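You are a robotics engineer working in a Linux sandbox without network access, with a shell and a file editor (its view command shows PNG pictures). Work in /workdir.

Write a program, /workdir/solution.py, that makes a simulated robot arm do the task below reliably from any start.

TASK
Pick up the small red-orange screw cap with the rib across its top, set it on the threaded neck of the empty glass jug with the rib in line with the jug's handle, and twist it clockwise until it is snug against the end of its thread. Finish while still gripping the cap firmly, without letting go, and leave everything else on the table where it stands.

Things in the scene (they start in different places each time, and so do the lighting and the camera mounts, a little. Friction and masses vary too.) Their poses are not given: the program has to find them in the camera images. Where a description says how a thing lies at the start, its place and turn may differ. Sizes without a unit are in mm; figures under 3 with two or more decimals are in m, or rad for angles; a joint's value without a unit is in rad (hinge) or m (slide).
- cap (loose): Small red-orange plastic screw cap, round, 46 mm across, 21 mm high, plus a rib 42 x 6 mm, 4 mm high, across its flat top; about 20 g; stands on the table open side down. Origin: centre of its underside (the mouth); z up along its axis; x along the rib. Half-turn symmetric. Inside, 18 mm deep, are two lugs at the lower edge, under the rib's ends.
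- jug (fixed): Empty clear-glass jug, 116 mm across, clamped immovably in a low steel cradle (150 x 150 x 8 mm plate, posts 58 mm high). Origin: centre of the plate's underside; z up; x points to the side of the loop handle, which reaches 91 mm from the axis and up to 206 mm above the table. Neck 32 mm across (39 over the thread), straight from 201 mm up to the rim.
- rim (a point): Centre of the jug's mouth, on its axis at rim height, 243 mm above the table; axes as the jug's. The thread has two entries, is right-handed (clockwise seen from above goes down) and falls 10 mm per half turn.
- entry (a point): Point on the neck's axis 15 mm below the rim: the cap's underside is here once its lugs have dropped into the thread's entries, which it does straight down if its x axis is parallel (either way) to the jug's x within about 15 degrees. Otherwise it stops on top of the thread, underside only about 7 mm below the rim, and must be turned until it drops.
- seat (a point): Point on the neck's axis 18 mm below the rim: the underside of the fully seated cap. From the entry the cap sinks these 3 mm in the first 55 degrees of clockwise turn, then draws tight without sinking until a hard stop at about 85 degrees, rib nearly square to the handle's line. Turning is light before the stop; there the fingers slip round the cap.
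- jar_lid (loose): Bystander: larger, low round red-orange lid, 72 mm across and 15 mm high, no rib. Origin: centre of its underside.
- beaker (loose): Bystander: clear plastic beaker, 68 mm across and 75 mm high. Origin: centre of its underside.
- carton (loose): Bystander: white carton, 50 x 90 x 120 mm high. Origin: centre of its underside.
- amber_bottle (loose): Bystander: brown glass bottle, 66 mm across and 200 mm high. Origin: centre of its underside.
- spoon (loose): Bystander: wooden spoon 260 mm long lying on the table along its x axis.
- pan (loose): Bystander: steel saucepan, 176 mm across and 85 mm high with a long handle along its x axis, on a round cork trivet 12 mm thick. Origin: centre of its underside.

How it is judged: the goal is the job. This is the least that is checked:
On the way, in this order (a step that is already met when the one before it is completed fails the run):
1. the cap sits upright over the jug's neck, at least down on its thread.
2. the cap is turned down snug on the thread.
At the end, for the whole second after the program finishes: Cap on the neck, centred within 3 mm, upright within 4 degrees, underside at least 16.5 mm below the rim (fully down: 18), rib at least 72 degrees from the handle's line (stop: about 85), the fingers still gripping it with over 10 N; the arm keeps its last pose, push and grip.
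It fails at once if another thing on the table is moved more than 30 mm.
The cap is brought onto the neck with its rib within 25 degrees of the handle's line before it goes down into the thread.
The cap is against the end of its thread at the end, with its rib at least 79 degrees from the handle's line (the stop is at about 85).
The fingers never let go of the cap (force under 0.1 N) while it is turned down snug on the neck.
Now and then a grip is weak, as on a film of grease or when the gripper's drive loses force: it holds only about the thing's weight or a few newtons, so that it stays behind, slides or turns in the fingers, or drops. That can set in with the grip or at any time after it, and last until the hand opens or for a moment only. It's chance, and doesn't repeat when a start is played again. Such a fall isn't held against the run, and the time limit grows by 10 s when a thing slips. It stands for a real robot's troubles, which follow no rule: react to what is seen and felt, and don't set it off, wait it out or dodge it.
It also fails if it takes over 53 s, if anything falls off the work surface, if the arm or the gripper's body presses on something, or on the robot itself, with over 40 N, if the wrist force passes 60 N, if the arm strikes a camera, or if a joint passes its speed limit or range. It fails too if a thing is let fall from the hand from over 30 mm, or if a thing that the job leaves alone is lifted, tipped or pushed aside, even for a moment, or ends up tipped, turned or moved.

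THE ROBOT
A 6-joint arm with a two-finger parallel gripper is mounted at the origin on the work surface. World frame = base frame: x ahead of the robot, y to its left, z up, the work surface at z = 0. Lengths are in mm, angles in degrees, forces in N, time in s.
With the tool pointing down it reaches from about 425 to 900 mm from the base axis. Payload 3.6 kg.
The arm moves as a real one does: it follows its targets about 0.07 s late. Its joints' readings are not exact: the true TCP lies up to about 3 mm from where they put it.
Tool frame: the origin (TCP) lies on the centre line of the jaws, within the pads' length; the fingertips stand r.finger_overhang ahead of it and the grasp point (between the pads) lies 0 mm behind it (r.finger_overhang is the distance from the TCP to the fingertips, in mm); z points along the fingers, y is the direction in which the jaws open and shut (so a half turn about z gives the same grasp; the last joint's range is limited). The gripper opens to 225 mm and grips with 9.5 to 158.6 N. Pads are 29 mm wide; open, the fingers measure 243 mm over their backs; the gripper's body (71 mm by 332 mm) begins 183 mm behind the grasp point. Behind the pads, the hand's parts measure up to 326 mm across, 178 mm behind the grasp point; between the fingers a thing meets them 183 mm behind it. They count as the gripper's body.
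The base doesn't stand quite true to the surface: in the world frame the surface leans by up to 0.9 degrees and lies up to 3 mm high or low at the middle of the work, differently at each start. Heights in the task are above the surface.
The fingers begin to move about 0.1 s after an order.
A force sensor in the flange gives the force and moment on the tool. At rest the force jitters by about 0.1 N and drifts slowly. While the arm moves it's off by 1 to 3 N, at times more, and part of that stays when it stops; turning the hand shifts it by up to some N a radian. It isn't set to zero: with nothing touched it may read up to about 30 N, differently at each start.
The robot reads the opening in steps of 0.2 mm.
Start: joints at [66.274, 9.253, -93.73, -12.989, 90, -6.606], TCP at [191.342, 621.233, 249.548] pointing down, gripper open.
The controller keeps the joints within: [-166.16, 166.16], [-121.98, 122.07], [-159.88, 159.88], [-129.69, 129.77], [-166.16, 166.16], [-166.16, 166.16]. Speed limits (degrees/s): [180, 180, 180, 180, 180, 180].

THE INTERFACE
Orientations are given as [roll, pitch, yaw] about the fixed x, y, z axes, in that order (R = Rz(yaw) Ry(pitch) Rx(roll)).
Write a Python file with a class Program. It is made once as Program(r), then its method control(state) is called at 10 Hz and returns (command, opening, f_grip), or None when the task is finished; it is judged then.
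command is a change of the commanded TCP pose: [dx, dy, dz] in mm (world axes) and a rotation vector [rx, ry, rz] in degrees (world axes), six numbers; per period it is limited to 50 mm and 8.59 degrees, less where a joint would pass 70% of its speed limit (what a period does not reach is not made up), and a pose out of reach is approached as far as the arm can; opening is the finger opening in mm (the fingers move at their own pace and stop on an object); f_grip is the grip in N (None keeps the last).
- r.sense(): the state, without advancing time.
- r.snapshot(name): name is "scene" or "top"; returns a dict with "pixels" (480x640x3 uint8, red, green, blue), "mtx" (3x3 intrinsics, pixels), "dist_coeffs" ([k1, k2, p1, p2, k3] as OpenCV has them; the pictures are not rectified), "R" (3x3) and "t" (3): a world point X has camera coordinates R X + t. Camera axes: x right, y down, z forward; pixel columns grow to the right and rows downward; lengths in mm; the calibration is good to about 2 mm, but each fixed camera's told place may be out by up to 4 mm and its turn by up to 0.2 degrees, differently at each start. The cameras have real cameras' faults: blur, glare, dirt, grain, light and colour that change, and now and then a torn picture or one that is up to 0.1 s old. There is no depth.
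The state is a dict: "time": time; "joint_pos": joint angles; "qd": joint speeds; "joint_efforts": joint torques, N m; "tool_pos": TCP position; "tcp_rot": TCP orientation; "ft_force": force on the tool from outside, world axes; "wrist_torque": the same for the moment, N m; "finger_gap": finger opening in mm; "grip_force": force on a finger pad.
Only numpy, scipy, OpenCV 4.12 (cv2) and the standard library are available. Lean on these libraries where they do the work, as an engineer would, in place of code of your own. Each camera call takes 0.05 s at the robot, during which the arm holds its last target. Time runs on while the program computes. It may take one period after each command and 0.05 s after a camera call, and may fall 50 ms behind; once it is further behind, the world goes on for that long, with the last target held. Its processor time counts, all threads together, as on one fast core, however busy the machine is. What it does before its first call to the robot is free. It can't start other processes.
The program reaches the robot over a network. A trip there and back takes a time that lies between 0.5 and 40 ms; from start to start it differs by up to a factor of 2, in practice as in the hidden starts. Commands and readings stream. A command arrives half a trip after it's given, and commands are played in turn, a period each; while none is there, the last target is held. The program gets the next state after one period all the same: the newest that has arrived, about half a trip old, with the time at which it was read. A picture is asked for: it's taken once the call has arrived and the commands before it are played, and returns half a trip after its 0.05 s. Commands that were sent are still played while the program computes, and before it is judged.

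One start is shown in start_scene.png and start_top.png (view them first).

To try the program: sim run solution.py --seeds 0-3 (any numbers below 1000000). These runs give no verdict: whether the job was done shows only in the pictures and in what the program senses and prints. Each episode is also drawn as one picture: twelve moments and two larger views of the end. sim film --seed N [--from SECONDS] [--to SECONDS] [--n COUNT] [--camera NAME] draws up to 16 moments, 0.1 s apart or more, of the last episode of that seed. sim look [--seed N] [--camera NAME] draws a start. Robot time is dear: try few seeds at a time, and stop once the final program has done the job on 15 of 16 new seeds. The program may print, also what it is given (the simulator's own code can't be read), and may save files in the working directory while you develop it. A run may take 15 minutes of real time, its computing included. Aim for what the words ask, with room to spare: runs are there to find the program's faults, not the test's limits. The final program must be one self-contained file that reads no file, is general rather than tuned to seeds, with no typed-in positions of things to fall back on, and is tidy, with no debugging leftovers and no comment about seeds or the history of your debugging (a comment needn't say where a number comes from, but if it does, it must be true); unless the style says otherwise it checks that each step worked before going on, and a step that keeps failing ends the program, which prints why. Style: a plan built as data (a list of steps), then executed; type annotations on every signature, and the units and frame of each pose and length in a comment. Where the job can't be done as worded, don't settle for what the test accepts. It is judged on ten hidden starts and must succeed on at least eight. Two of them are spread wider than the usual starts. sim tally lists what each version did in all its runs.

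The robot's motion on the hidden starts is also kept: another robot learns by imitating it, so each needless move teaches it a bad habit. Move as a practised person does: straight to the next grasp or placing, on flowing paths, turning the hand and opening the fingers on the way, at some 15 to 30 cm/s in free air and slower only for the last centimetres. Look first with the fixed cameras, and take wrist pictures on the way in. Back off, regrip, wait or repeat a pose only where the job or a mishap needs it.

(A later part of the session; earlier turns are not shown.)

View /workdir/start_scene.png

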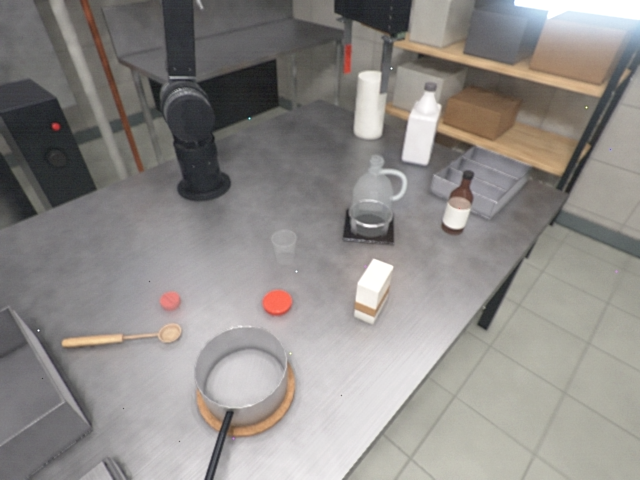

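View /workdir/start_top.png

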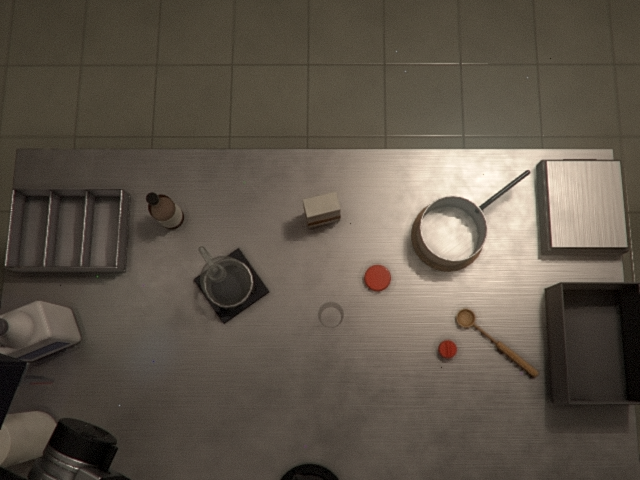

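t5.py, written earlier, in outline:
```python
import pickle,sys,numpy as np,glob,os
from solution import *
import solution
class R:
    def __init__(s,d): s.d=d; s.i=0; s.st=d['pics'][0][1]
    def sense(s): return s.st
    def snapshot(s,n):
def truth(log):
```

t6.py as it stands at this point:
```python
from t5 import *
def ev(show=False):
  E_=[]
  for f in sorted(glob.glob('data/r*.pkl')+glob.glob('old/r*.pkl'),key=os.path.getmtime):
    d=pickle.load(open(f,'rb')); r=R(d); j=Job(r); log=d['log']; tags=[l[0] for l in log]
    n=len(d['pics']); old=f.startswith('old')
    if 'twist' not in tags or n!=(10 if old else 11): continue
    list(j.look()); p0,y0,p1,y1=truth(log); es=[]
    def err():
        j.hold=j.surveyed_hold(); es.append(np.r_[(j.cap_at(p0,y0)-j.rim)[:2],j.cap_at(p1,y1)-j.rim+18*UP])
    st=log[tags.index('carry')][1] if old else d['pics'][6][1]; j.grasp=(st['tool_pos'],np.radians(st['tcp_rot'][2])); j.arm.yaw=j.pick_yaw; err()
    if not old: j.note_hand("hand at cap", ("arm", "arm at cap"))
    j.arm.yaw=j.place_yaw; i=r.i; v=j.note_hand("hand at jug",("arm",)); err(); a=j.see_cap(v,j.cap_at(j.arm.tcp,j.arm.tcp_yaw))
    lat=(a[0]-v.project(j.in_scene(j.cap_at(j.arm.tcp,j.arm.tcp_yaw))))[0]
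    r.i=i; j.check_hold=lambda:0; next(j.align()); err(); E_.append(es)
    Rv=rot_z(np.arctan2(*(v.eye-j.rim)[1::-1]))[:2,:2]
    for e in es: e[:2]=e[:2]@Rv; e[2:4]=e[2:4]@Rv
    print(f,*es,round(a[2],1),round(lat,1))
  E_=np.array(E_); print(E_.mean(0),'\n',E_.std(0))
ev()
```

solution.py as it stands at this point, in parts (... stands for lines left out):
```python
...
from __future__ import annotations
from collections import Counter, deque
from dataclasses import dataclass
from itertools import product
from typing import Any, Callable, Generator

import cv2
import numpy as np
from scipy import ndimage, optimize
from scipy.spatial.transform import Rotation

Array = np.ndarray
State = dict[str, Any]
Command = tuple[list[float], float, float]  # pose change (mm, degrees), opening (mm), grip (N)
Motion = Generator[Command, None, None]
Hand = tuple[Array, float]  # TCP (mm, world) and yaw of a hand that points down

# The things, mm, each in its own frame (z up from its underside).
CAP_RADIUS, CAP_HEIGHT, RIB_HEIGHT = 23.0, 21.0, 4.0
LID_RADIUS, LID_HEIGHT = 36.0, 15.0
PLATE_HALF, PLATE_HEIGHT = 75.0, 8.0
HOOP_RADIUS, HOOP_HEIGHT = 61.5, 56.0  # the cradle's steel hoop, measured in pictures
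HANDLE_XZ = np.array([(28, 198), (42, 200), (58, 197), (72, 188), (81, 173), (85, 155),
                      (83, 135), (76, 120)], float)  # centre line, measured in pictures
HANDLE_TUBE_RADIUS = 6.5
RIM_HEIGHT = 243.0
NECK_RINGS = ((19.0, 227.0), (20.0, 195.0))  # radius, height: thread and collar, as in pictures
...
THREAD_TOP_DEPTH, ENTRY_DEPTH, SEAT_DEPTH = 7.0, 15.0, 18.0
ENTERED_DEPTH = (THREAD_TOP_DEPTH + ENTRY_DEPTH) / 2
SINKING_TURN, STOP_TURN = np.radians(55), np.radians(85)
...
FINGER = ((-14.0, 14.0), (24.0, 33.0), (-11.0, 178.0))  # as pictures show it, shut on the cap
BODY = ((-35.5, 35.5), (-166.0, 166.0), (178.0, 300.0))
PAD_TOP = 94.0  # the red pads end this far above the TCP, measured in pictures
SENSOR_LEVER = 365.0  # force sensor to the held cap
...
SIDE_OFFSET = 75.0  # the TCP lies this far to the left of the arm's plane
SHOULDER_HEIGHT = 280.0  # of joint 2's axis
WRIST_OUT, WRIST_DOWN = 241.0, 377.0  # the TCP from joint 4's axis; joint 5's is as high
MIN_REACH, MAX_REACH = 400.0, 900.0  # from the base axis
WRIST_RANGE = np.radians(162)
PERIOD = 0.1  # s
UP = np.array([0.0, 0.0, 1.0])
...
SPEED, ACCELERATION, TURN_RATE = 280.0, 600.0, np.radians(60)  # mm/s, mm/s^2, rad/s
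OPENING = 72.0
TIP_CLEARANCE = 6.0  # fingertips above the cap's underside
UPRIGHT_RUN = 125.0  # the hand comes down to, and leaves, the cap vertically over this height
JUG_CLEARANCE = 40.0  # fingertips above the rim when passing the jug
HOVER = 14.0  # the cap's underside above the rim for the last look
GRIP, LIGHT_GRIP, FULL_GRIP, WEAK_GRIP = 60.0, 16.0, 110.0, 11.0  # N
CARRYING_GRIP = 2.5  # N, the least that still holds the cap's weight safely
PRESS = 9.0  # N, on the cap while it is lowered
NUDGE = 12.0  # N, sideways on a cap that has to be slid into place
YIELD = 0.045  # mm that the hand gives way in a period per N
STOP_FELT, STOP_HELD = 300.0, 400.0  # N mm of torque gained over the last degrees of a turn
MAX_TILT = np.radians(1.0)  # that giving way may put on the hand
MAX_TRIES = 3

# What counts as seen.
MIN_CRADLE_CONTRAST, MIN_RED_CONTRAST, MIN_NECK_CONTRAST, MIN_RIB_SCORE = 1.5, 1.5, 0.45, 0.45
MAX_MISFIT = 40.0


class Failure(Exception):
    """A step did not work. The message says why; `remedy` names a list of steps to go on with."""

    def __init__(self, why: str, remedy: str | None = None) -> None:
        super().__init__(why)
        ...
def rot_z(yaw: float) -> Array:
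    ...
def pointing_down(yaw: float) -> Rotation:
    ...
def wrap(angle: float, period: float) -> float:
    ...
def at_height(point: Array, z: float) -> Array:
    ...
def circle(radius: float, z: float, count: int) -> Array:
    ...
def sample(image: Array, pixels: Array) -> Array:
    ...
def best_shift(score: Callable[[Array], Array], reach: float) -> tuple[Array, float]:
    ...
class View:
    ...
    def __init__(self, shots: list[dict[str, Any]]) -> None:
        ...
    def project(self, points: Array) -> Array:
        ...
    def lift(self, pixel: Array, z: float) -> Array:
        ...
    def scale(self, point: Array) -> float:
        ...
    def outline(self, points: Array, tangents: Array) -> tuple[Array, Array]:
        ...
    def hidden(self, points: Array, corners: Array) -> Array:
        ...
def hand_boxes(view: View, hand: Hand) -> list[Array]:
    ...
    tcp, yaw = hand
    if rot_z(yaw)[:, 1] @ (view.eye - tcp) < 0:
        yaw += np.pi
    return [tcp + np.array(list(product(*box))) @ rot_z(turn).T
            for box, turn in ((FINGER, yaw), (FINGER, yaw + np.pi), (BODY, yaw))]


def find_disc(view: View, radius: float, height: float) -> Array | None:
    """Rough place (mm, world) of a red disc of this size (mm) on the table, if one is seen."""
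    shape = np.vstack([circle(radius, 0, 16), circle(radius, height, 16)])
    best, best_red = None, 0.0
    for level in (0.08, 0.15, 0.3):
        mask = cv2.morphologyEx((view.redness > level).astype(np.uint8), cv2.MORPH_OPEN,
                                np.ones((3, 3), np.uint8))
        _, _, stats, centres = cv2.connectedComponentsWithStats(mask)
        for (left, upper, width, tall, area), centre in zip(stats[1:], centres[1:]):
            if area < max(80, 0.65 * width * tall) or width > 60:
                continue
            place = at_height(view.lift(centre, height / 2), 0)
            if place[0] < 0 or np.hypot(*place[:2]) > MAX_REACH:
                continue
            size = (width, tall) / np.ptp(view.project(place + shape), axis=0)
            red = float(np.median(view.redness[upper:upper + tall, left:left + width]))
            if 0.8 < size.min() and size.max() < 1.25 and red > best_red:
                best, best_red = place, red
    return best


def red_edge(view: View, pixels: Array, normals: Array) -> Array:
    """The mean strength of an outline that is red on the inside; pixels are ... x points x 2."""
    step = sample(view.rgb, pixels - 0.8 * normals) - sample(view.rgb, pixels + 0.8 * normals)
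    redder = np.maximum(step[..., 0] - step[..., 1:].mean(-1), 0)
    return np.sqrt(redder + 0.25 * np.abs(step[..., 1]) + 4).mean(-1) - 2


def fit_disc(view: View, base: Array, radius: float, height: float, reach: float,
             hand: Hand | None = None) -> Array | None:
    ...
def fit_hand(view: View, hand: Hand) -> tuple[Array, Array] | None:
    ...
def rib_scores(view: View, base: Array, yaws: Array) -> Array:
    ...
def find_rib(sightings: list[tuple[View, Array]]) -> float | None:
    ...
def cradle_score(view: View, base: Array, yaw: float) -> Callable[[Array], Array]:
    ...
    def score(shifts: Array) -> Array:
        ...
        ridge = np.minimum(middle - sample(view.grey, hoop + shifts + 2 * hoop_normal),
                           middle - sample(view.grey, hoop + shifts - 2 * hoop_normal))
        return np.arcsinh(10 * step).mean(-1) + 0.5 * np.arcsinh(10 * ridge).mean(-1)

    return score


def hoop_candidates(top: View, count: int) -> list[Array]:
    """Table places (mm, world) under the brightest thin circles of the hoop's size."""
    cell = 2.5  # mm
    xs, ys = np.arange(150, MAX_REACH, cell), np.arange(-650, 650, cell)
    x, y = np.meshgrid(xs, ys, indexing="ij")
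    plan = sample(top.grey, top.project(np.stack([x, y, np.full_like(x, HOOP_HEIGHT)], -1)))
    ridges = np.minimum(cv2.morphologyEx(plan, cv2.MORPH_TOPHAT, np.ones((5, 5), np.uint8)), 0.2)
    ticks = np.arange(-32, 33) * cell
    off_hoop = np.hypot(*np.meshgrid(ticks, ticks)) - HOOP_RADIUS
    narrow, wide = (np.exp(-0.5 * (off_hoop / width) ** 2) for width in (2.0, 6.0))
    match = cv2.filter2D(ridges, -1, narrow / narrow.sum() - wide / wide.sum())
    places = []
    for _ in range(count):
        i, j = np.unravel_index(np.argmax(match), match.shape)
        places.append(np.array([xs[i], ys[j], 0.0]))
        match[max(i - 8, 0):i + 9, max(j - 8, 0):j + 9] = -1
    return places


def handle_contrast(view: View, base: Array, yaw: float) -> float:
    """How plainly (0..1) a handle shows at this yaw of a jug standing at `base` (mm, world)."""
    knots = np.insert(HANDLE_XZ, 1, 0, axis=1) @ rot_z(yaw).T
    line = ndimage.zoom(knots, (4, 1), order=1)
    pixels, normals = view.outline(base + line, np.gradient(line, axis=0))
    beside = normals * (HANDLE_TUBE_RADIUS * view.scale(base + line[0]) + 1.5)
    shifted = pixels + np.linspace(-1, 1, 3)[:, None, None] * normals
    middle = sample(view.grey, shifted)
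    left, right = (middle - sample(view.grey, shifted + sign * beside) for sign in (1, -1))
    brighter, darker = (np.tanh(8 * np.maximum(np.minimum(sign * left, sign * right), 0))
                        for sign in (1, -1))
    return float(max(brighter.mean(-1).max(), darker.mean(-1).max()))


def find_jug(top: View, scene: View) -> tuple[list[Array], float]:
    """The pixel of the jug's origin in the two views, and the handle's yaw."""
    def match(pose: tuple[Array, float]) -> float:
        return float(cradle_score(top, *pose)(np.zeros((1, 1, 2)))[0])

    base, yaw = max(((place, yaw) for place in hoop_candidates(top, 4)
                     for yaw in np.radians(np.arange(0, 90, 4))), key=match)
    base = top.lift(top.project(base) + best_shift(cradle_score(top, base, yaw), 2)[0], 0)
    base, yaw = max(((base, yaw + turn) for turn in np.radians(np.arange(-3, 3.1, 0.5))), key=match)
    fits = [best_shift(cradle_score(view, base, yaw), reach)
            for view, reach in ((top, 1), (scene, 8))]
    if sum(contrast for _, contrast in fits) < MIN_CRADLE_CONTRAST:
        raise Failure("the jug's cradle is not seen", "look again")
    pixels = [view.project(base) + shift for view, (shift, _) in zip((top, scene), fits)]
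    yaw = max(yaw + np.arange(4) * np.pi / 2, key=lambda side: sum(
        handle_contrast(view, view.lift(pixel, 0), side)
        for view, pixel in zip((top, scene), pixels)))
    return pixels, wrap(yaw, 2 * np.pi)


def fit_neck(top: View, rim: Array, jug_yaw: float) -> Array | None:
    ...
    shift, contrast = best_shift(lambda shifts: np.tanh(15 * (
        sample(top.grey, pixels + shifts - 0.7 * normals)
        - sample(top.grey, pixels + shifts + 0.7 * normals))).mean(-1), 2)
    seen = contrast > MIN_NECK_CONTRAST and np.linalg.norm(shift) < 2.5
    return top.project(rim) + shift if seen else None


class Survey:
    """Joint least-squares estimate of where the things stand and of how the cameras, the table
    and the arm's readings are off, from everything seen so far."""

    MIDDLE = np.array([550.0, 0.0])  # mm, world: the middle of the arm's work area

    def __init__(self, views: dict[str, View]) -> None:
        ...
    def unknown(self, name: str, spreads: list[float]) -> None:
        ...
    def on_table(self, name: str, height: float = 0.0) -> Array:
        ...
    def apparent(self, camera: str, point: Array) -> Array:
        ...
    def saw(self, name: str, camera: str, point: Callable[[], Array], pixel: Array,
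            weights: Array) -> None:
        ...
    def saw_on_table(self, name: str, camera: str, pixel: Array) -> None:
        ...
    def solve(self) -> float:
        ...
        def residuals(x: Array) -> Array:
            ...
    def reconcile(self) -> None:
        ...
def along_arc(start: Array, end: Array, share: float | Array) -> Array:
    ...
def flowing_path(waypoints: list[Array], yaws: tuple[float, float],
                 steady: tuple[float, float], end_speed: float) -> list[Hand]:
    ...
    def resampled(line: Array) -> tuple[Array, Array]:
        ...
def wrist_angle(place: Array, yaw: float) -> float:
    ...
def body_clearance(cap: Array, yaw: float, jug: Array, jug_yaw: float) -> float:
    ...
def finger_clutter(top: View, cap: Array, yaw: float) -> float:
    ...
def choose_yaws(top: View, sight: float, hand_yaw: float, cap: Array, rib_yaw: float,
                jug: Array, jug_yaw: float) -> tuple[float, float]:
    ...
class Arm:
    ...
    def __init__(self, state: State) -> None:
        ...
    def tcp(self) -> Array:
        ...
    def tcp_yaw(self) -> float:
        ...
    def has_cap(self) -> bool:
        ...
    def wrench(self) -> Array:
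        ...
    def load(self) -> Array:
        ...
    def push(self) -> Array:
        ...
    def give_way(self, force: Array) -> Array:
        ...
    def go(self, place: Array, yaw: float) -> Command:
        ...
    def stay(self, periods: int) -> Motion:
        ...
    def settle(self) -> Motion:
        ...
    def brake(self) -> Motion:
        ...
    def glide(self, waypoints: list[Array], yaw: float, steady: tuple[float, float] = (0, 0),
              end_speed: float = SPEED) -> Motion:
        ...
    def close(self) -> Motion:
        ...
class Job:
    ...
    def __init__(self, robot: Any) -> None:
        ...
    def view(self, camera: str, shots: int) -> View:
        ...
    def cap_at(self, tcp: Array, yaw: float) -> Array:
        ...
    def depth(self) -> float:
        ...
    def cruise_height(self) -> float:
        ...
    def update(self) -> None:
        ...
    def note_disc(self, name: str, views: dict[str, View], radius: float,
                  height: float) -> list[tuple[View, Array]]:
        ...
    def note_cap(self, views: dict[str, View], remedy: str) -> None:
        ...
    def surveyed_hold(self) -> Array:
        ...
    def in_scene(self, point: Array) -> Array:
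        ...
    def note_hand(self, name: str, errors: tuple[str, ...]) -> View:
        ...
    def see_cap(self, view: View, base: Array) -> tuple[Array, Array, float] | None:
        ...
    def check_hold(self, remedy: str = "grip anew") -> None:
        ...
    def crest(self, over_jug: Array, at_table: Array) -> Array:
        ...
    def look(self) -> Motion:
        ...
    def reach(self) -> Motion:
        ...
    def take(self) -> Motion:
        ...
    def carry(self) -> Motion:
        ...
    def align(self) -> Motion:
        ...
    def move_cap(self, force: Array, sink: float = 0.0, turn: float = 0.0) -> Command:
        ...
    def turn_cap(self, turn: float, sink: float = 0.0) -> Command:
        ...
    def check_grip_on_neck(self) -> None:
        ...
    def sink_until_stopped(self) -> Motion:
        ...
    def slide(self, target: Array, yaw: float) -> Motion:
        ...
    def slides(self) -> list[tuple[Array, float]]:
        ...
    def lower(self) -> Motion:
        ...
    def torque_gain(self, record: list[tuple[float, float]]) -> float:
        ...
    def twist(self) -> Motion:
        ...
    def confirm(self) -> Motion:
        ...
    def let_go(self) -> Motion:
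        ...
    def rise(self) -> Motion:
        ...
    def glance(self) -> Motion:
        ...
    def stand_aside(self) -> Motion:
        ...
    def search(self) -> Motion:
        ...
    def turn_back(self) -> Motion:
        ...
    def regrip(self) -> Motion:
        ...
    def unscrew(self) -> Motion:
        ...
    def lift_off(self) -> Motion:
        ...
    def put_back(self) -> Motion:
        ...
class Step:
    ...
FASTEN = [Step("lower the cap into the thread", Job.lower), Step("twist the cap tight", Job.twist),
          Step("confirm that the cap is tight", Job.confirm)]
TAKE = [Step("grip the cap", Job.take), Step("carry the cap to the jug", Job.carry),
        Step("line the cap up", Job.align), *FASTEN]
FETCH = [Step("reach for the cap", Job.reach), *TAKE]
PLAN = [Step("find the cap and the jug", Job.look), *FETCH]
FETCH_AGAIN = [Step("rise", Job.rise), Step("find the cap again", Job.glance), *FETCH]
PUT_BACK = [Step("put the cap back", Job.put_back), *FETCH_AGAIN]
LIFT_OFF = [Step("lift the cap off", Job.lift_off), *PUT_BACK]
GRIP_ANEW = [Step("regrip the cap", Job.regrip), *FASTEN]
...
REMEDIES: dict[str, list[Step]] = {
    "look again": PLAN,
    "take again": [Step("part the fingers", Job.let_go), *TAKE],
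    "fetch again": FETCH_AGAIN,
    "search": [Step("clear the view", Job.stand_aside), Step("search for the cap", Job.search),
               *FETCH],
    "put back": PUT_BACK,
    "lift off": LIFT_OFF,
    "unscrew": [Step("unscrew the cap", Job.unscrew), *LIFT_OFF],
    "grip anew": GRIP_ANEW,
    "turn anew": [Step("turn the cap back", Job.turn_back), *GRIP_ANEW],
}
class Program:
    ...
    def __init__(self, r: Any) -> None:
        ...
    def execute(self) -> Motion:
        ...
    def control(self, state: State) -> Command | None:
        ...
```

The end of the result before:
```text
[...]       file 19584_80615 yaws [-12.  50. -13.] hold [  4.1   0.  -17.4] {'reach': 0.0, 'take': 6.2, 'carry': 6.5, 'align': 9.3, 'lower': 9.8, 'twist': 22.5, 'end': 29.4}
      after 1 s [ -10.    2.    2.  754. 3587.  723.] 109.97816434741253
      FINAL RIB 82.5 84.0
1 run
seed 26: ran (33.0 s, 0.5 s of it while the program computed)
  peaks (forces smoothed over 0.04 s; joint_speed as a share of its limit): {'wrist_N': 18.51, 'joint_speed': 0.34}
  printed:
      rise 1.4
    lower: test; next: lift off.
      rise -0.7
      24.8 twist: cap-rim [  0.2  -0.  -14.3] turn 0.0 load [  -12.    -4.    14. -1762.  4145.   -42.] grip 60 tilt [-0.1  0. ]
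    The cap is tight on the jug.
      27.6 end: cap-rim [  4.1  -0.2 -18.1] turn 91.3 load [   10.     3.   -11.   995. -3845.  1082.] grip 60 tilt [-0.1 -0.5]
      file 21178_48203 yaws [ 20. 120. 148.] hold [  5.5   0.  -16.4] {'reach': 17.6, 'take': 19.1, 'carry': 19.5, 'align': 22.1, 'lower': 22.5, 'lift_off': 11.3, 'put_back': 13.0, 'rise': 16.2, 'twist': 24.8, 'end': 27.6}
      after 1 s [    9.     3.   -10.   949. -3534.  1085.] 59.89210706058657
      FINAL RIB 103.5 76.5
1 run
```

```bash
cd /workdir; sim film --seed 21 --from 6.8 --to 8.7 --n 12; sim film --seed 24 --from 8.8 --to 10.5 --n 8; python3 - <<'E'
import pickle,cv2,numpy as np
from solution import *
d=pickle.load(open('data/r11089_79621.pkl','rb'))
a=[p[2]['pixels'][:,:,::-1] for p in d['pics'] if p[0]=='top'][-1]; b=[p[2]['pixels'][:,:,::-1] for p in d['pics'] if p[0]=='scene'][-1]
cv2.imwrite('pics/a.png',cv2.resize(np.hstack([a,b]),None,fx=1.5,fy=1.5,interpolation=cv2.INTER_CUBIC))
E
ls -t pics | head -4
```

View /workdir/pics/a.png

```text
picture: /workdir/pics/part_1_21.png
picture: /workdir/pics/part_2_24.png
a.png
part_2_24.png
part_1_21.png
film_56_26.png
```

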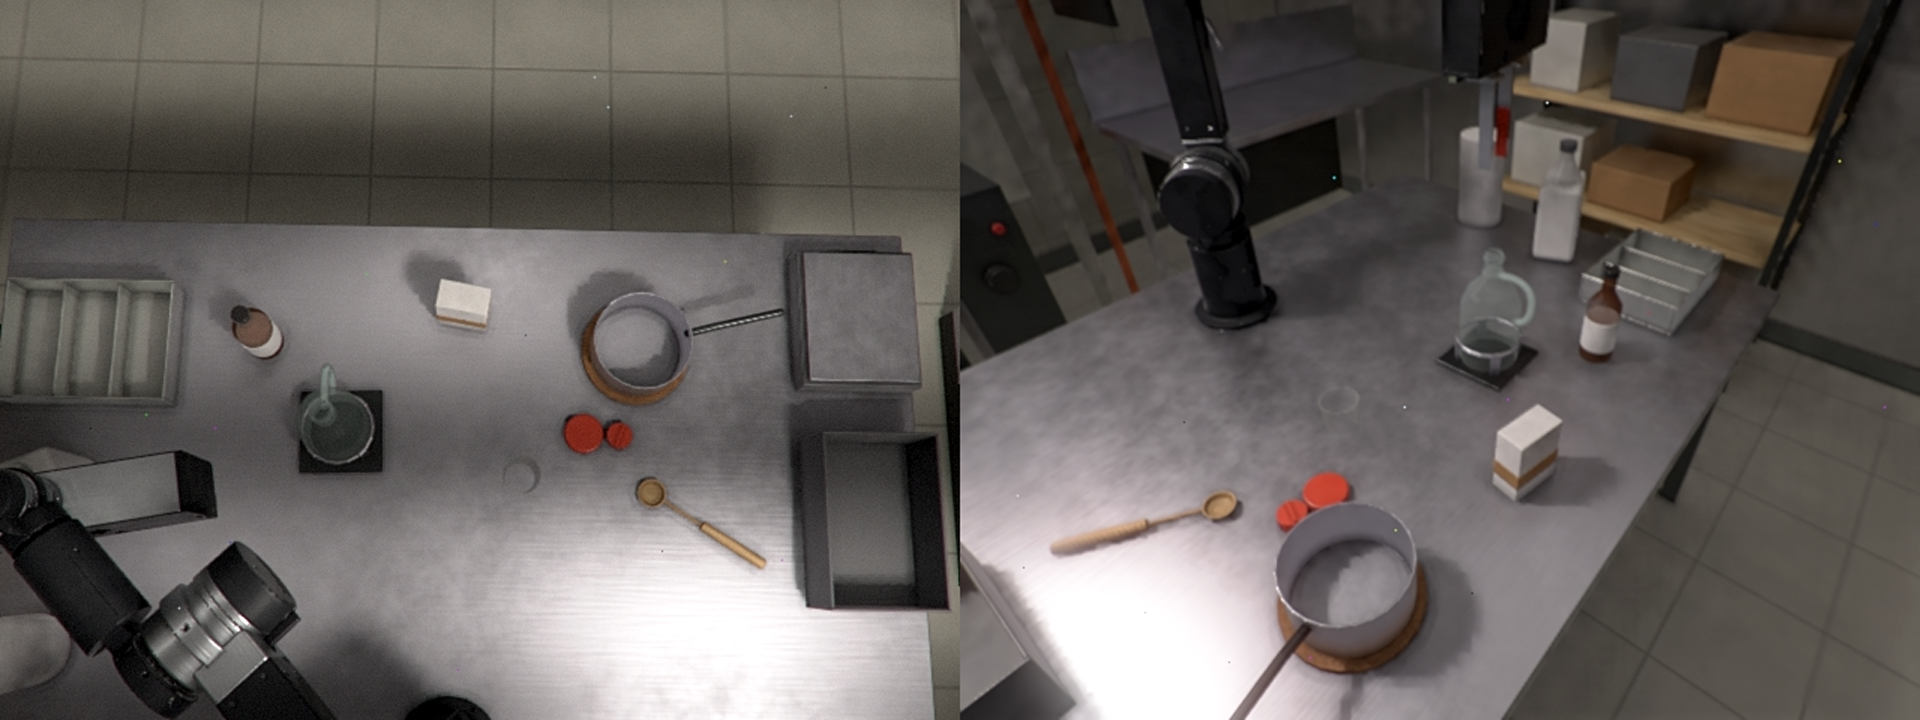

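View /workdir/pics/part_1_21.png

View /workdir/pics/part_2_24.png

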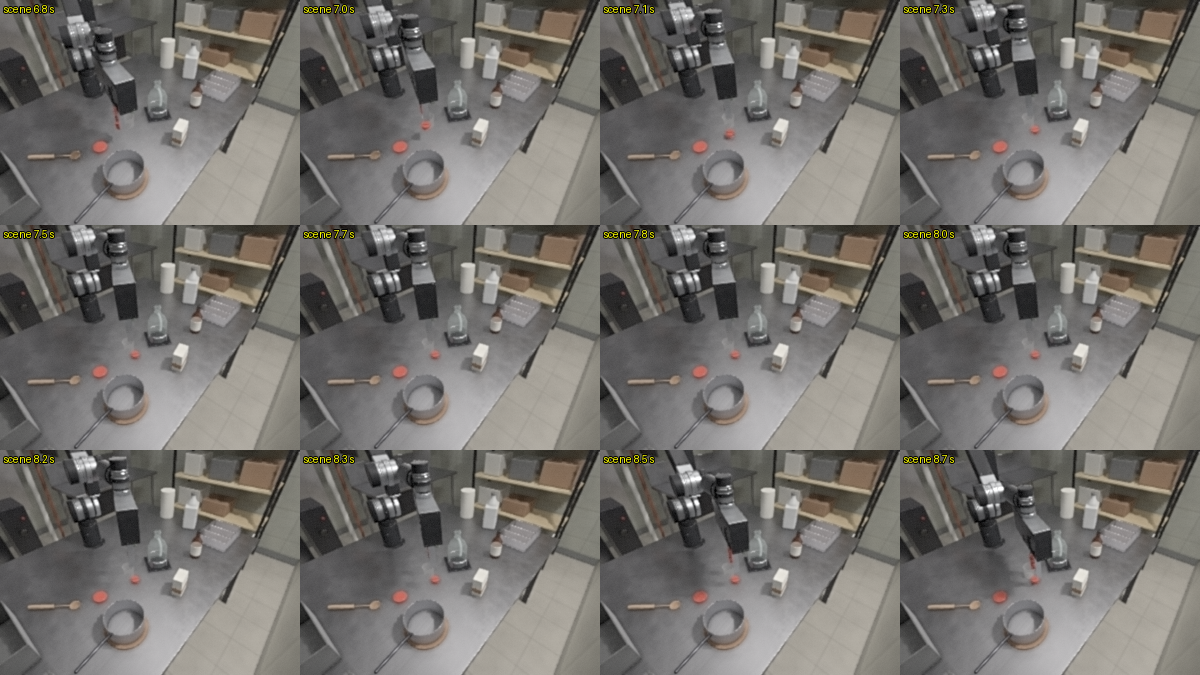

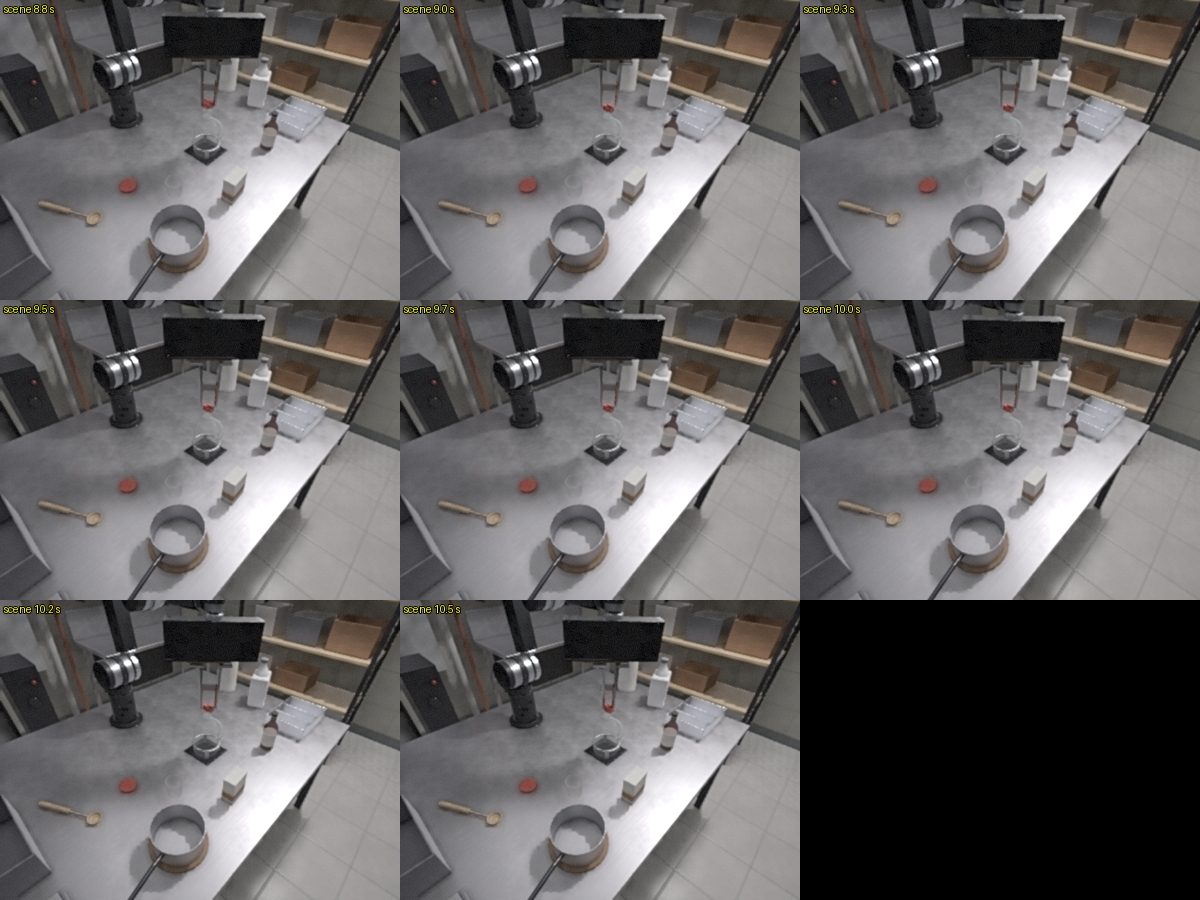

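```bash
cd /workdir; python3 - <<'E'
exec(open('ed.py').read())
rep("PLATE_HALF, PLATE_HEIGHT =","BEAKER_RADIUS, BEAKER_HEIGHT = 34.0, 75.0\nPLATE_HALF, PLATE_HEIGHT =")
rep("def find_disc(","def red_edge",'''def find_disc(view: View, radius: float, height: float) -> Array | None:
    """Rough place (mm, world) of a red disc of this size (mm) on the table, if one is seen."""
    shape = np.vstack([circle(radius, 0, 16), circle(radius, height, 16)])
    best, best_score = None, 0.0
    for level in (0.08, 0.15, 0.3):
        mask = cv2.medianBlur((view.redness > level).astype(np.uint8), 3)
        inside = cv2.distanceTransform(mask, cv2.DIST_L2, cv2.DIST_MASK_PRECISE)  # px
        peaks = (inside >= np.maximum(cv2.dilate(inside, np.ones((9, 9))), 4)) & (inside < 25)
        for centre in cv2.connectedComponentsWithStats(peaks.astype(np.uint8))[3][1:]:
            place = at_height(view.lift(centre, height / 2), 0)
            if place[0] < 0 or np.hypot(*place[:2]) > MAX_REACH:
                continue
            outline = cv2.convexHull(view.project(place + shape).astype(np.float32))[:, 0]
            core, halo = (centre + scale * (outline - centre) for scale in (0.7, 1.3))
            if sample(mask, core).mean() > 0.85 and sample(mask, halo).mean() < 0.25:
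                score = np.median(sample(view.redness, core)) - np.median(sample(view.redness, halo))
                if score > best_score:
                    best, best_score = place, score
    return best


''')
rep("def hoop_candidates(","def handle_contrast",'''def ring_candidates(top: View, radius: float, height: float, signs: tuple[int, ...],
                    count: int) -> list[Array]:
    """Table places (mm, world) under the plainest thin level circles of this radius and height
    (mm). `signs` holds 1 to look for bright ones and -1 for dark ones."""
    cell = 2.5  # mm
    xs, ys = np.arange(150, MAX_REACH, cell), np.arange(-650, 650, cell)
    x, y = np.meshgrid(xs, ys, indexing="ij")
    plan = sample(top.grey, top.project(np.stack([x, y, np.full_like(x, height)], -1)))
    ridges = sum(cv2.morphologyEx(sign * plan, cv2.MORPH_TOPHAT, np.ones((5, 5))) for sign in signs)
    ticks = np.arange(-32, 33) * cell
    off_ring = np.hypot(*np.meshgrid(ticks, ticks)) - radius
    narrow, wide = (np.exp(-0.5 * (off_ring / width) ** 2) for width in (2.0, 6.0))
    match = cv2.filter2D(np.minimum(ridges, 0.2), -1, narrow / narrow.sum() - wide / wide.sum())
    places = []
    for _ in range(count):
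        i, j = np.unravel_index(np.argmax(match), match.shape)
        places.append(np.array([xs[i], ys[j], 0.0]))
        match[max(i - 8, 0):i + 9, max(j - 8, 0):j + 9] = -1
    return places


''')
rep("for place in hoop_candidates(top, 4)\n","for place in ring_candidates(top, HOOP_RADIUS, HOOP_HEIGHT, (1,), 4)\n")
E
cat > t9.py <<'E'
from t5 import *
import time
L=[];X=[]
for f in sorted(glob.glob('data/r*.pkl')+glob.glob('data/g*.pkl'),key=os.path.getmtime):
    d=pickle.load(open(f,'rb'))
    if 'top' in d: top,sc=View(d['top'][:3]),View(d['scene'][:3])
    else: top,sc=View([p[2] for p in d['pics'][:3]]),View([p[2] for p in d['pics'][3:6]])
    key=tuple(top.eye.round())
    if key in X: continue
    X.append(key); t=time.process_time()
    c=[find_disc(v,*s) for s in((23,21),(36,15)) for v in(top,sc)]
    print(f,*[None if x is None else x[:2].round() for x in c],round(time.process_time()-t,3))
    im=top.rgb[:,:,::-1].copy()
    for sg,col in(((1,),(0,255,0)),((-1,),(255,0,0))):
      for k,p in enumerate(ring_candidates(top,33.5,75,sg,3)): cv2.putText(im,str(k),tuple((top.project(p+75*UP)+(-4,4)).astype(int)),0,.4,col,1)
    L.append(im[160:400,170:490])
L+=[L[0]*0]*(-len(L)%6); cv2.imwrite('pics/a.png',np.vstack([np.hstack(L[i:i+6]) for i in range(0,len(L),6)]))
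d=pickle.load(open('data/r11089_79621.pkl','rb'))
for n in('top','scene'):
    v=View([p[2] for p in d['pics'] if p[0]==n][-3:]); c=find_disc(v,23,21); print(c, c is not None and find_rib([(v,v.lift(fit_disc(v,c,23,21,9),0))]))
E
python3 t9.py
```

View /workdir/pics/a.png

```text
data/g0.pkl [ 417. -232.] [ 412. -229.] [447. -78.] [444. -76.] 0.121
data/g1.pkl [483. -47.] [486. -53.] [ 576. -144.] [ 581. -148.] 0.12
data/g2.pkl [ 615. -111.] [ 618. -109.] [ 420. -300.] [ 427. -300.] 0.117
data/g3.pkl [ 476. -335.] [ 474. -335.] [ 591. -183.] [ 587. -179.] 0.111
data/g4.pkl [478. -93.] [468. -88.] [ 581. -216.] [ 577. -213.] 0.111
data/g5.pkl [ 357. -328.] [ 361. -332.] [ 432. -123.] [ 433. -127.] 0.115
data/g6.pkl [ 478. -343.] [ 472. -341.] [ 598. -181.] [ 593. -177.] 0.167
data/g7.pkl [ 602. -130.] [ 598. -126.] [ 438. -320.] [ 440. -318.] 0.106
data/g8.pkl [ 512. -295.] [ 517. -293.] [ 538. -163.] [ 544. -165.] 0.116
data/g9.pkl [500.  11.] [494.  10.] [ 412. -312.] [ 403. -310.] 0.118
data/g10.pkl [ 347. -295.] [ 348. -294.] [ 612. -149.] [ 345. -292.] 0.223
data/g11.pkl [ 555. -121.] [ 559. -129.] [407. -66.] [411. -75.] 0.106
data/r27451_46410.pkl [498.   9.] [501.  -2.] [ 572. -191.] [ 576. -202.] 0.135
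data/r27814_52486.pkl [486. -55.] [479. -61.] [ 441. -319.] [ 435. -323.] 0.111
data/r1902_41537.pkl [ 365. -225.] [ 364. -225.] [ 585. -178.] [ 584. -177.] 0.114
data/r1903_54863.pkl [ 480. -391.] [ 488. -393.] [416. -88.] [425. -91.] 0.123
data/r3276_72264.pkl [484. -76.] [486. -69.] [ 563. -161.] [ 565. -159.] 0.115
data/r3873_86904.pkl [ 563. -123.] [ 563. -120.] [483. -65.] [488. -64.] 0.112
data/r4843_97636.pkl [431. -60.] [428. -67.] [ 585. -209.] [ 583. -214.] 0.109
data/r3381_99977.pkl [ 614. -139.] [ 619. -144.] [400. -57.] [408. -60.] 0.109
data/r11089_79621.pkl [ 521. -403.] [ 517. -398.] [ 556. -236.] [ 548. -232.] 0.111
data/r14799_26419.pkl [ 407. -380.] [ 406. -378.] [452. -63.] [455. -62.] 0.113
data/r16442_66678.pkl [ 677. -195.] [ 671. -184.] [476. -69.] [472. -69.] 0.117
data/r19584_80615.pkl [ 441. -340.] [ 443. -343.] [ 562. -197.] [ 569. -201.] 0.251
data/r21178_48203.pkl [ 481. -112.] [ 486. -115.] [411. -37.] [419. -42.] 0.119
[ 551.7 -302.     0. ] -0.3665191429188092
[ 542.6 -297.1    0. ] -0.3665191429188092
[ WARN:0@5.208] global loadsave.cpp:1063 imwrite_ Unsupported depth image for selected encoder is fallbacked to CV_8U.
```

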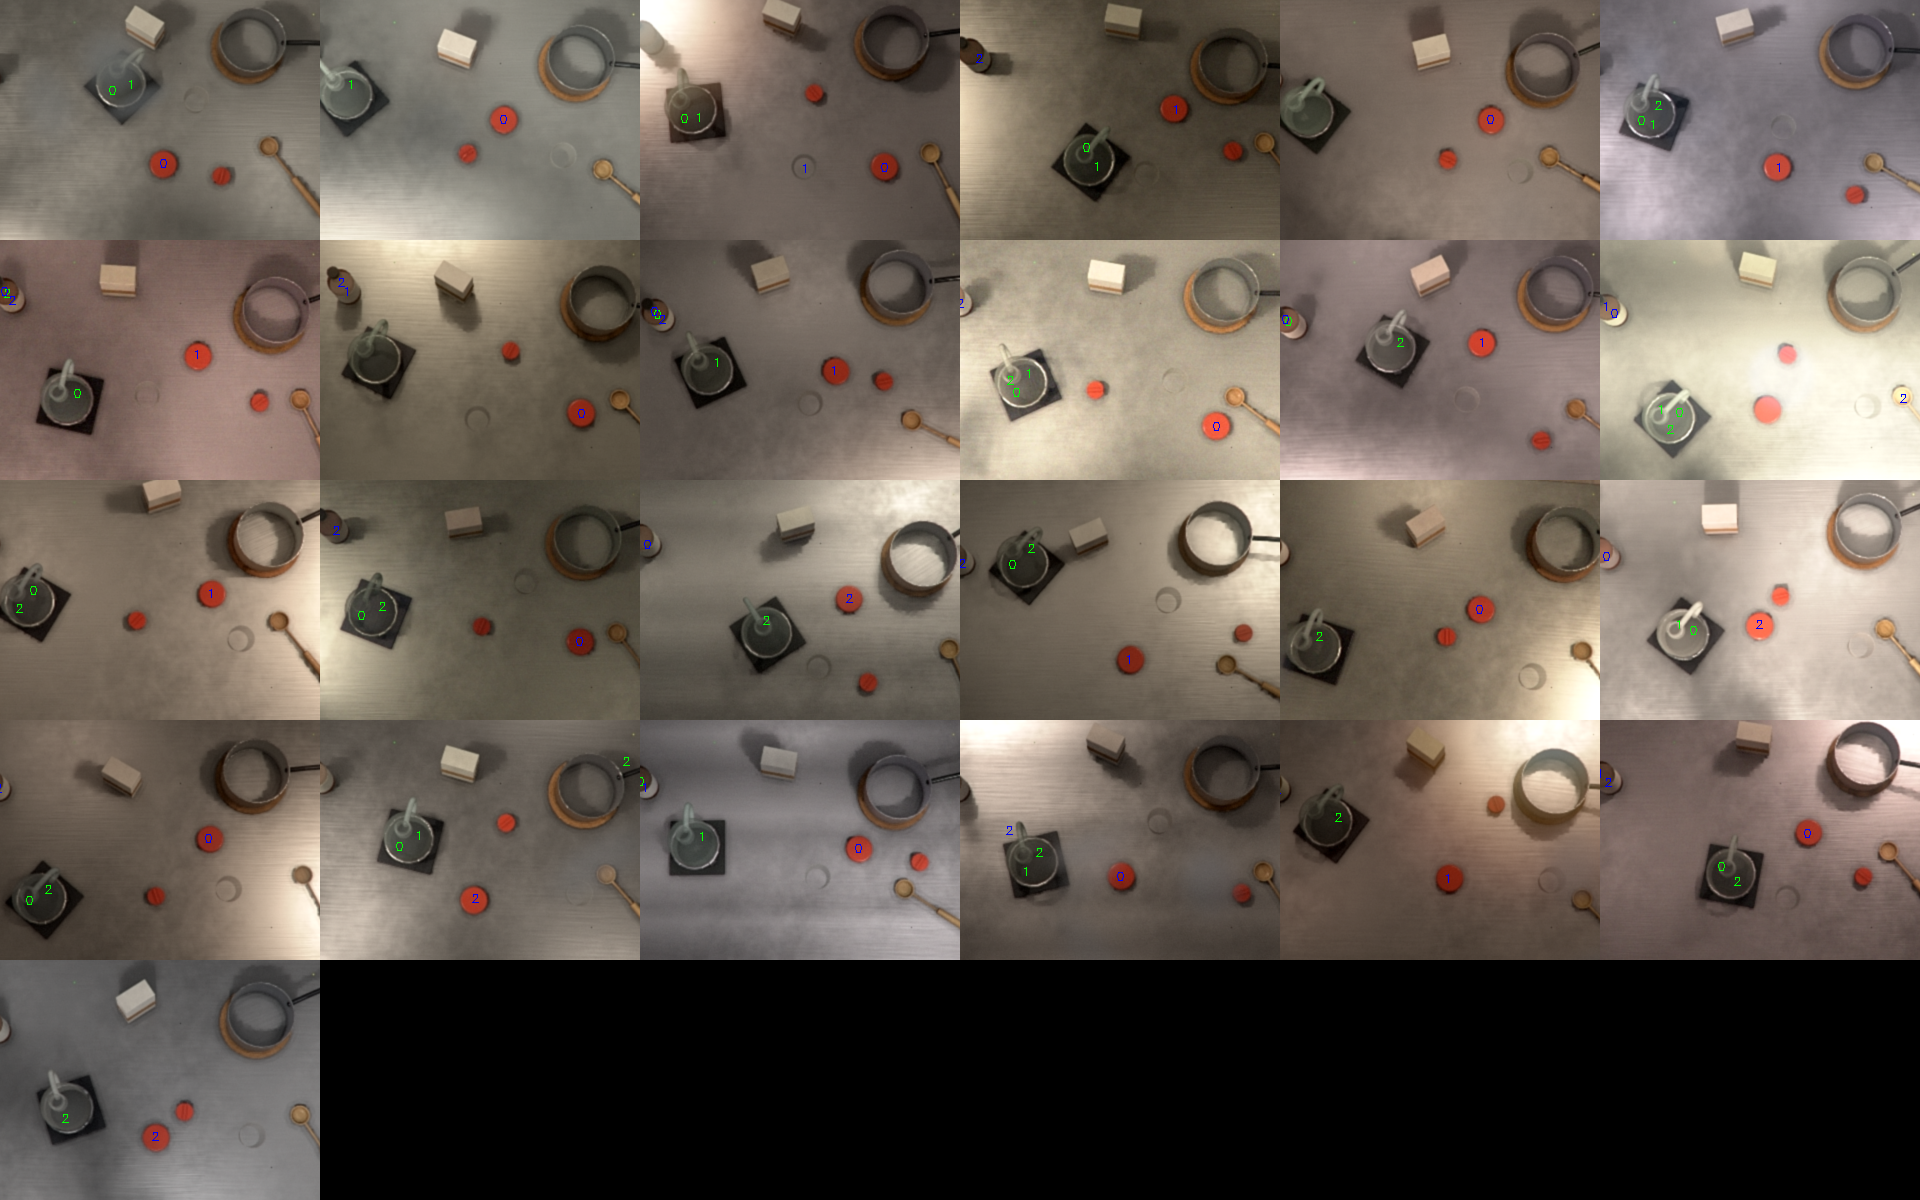

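```bash
cd /workdir; python3 - <<'E'
exec(open('ed.py').read())
rep("def ring_candidates(","    cell = 2.5",'''def hoop_candidates(top: View, count: int) -> list[Array]:
    """Table places (mm, world) under the brightest thin circles of the hoop's size."""
''')
rep("np.full_like(x, height)], -1)))","np.full_like(x, HOOP_HEIGHT)], -1)))")
rep("    ridges = sum(cv2.morphologyEx(sign * plan, cv2.MORPH_TOPHAT, np.ones((5, 5))) for sign in signs)\n","    ridges = cv2.morphologyEx(plan, cv2.MORPH_TOPHAT, np.ones((5, 5)))\n")
rep("ticks, ticks)) - radius","ticks, ticks)) - HOOP_RADIUS")
rep("ring_candidates(top, HOOP_RADIUS, HOOP_HEIGHT, (1,), 4)","hoop_candidates(top, 4)")
rep('''            if sample(mask, core).mean() > 0.85 and sample(mask, halo).mean() < 0.25:
''','''                if score > best_score''','''            if sample(mask, core).mean() > 0.85 and sample(mask, halo).mean() < 0.25:
                inner, outer = (np.median(sample(view.redness, ring)) for ring in (core, halo))
                score = inner - outer if inner > 2 * outer + 0.08 else 0
''')
rep("class Survey:",'''def find_beaker(top: View, near: Array, reach: float) -> Array | None:
    """Place (mm, world) of the clear beaker, if its faint rim is seen within `reach` mm of `near`
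    (mm, world): a ring on which the picture's gradient points along the radius."""
    cell = 2.5  # mm
    ticks = np.arange(-reach - 40, reach + 40, cell)
    x, y = np.meshgrid(ticks, ticks, indexing="ij")
    points = at_height(near, BEAKER_HEIGHT) + np.stack([x, y, 0 * x], -1)
    along_x, along_y = np.gradient(sample(top.grey, top.project(points)))
    slope = along_x + 1j * along_y
    direction = slope ** 2 / (np.abs(slope) ** 2 + np.median(np.abs(slope)) ** 2)
    offset = (np.arange(-16, 17)[:, None] + 1j * np.arange(-16, 17)) * cell
    ring = np.abs(np.abs(offset) - BEAKER_RADIUS + 2) < 5
    kernel = ring * np.exp(2j * np.angle(offset)) / ring.sum()
    match = signal.correlate(direction, kernel, mode="valid").real
    i, j = np.unravel_index(np.argmax(match), match.shape)
    DBG.append(match.max())
    return at_height(points[i + 16, j + 16], 0) if match[i, j] > MIN_BEAKER_SCORE else None


class Survey:''')
rep("from scipy import ndimage, optimize","from scipy import ndimage, optimize, signal")
rep("MAX_MISFIT = 40.0\n","MIN_BEAKER_SCORE = 0.1\nDBG=[]\nMAX_MISFIT = 40.0\n")
E
cat > t10.py <<'E'
from t5 import *
import solution
L=[];X=[]
for f in sorted(glob.glob('data/r*.pkl')+glob.glob('data/g*.pkl'),key=os.path.getmtime):
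    d=pickle.load(open(f,'rb'))
    if 'top' in d: top,sc=View(d['top'][:3]),View(d['scene'][:3])
    else: top,sc=View([p[2] for p in d['pics'][:3]]),View([p[2] for p in d['pics'][3:6]])
    key=tuple(top.eye.round())
    if key in X: continue
    X.append(key)
    c=[find_disc(v,*s) for s in((23,21),(36,15)) for v in(top,sc)]
    if any(x is None for x in c) or np.linalg.norm(c[2]-c[3])>20: print(f,c)
    im=top.rgb[:,:,::-1].clip(0,255).astype(np.uint8); seen=[]
    for x in range(380,700,80):
      for y in range(-380,60,80):
        p=find_beaker(top,np.array([x,y,0.]),45)
        if p is not None and all(np.linalg.norm(p-q)>8 for q in seen):
            seen.append(p); cv2.putText(im,'%d'%(100*solution.DBG[-1]),tuple((top.project(p+75*UP)+(-8,4)).astype(int)),0,.4,(0,255,0),1)
    L.append(im[160:400,190:510])
L+=[L[0]*0]*(-len(L)%6); cv2.imwrite('pics/a.png',np.vstack([np.hstack(L[i:i+6]) for i in range(0,len(L),6)]))
E
python3 t10.py
```

View /workdir/pics/a.png

```text
data/g10.pkl [array([ 346.8, -295. ,    0. ]), array([ 347.7, -293.6,    0. ]), array([ 611.7, -148.5,    0. ]), array([ 344.6, -292.3,    0. ])]
```

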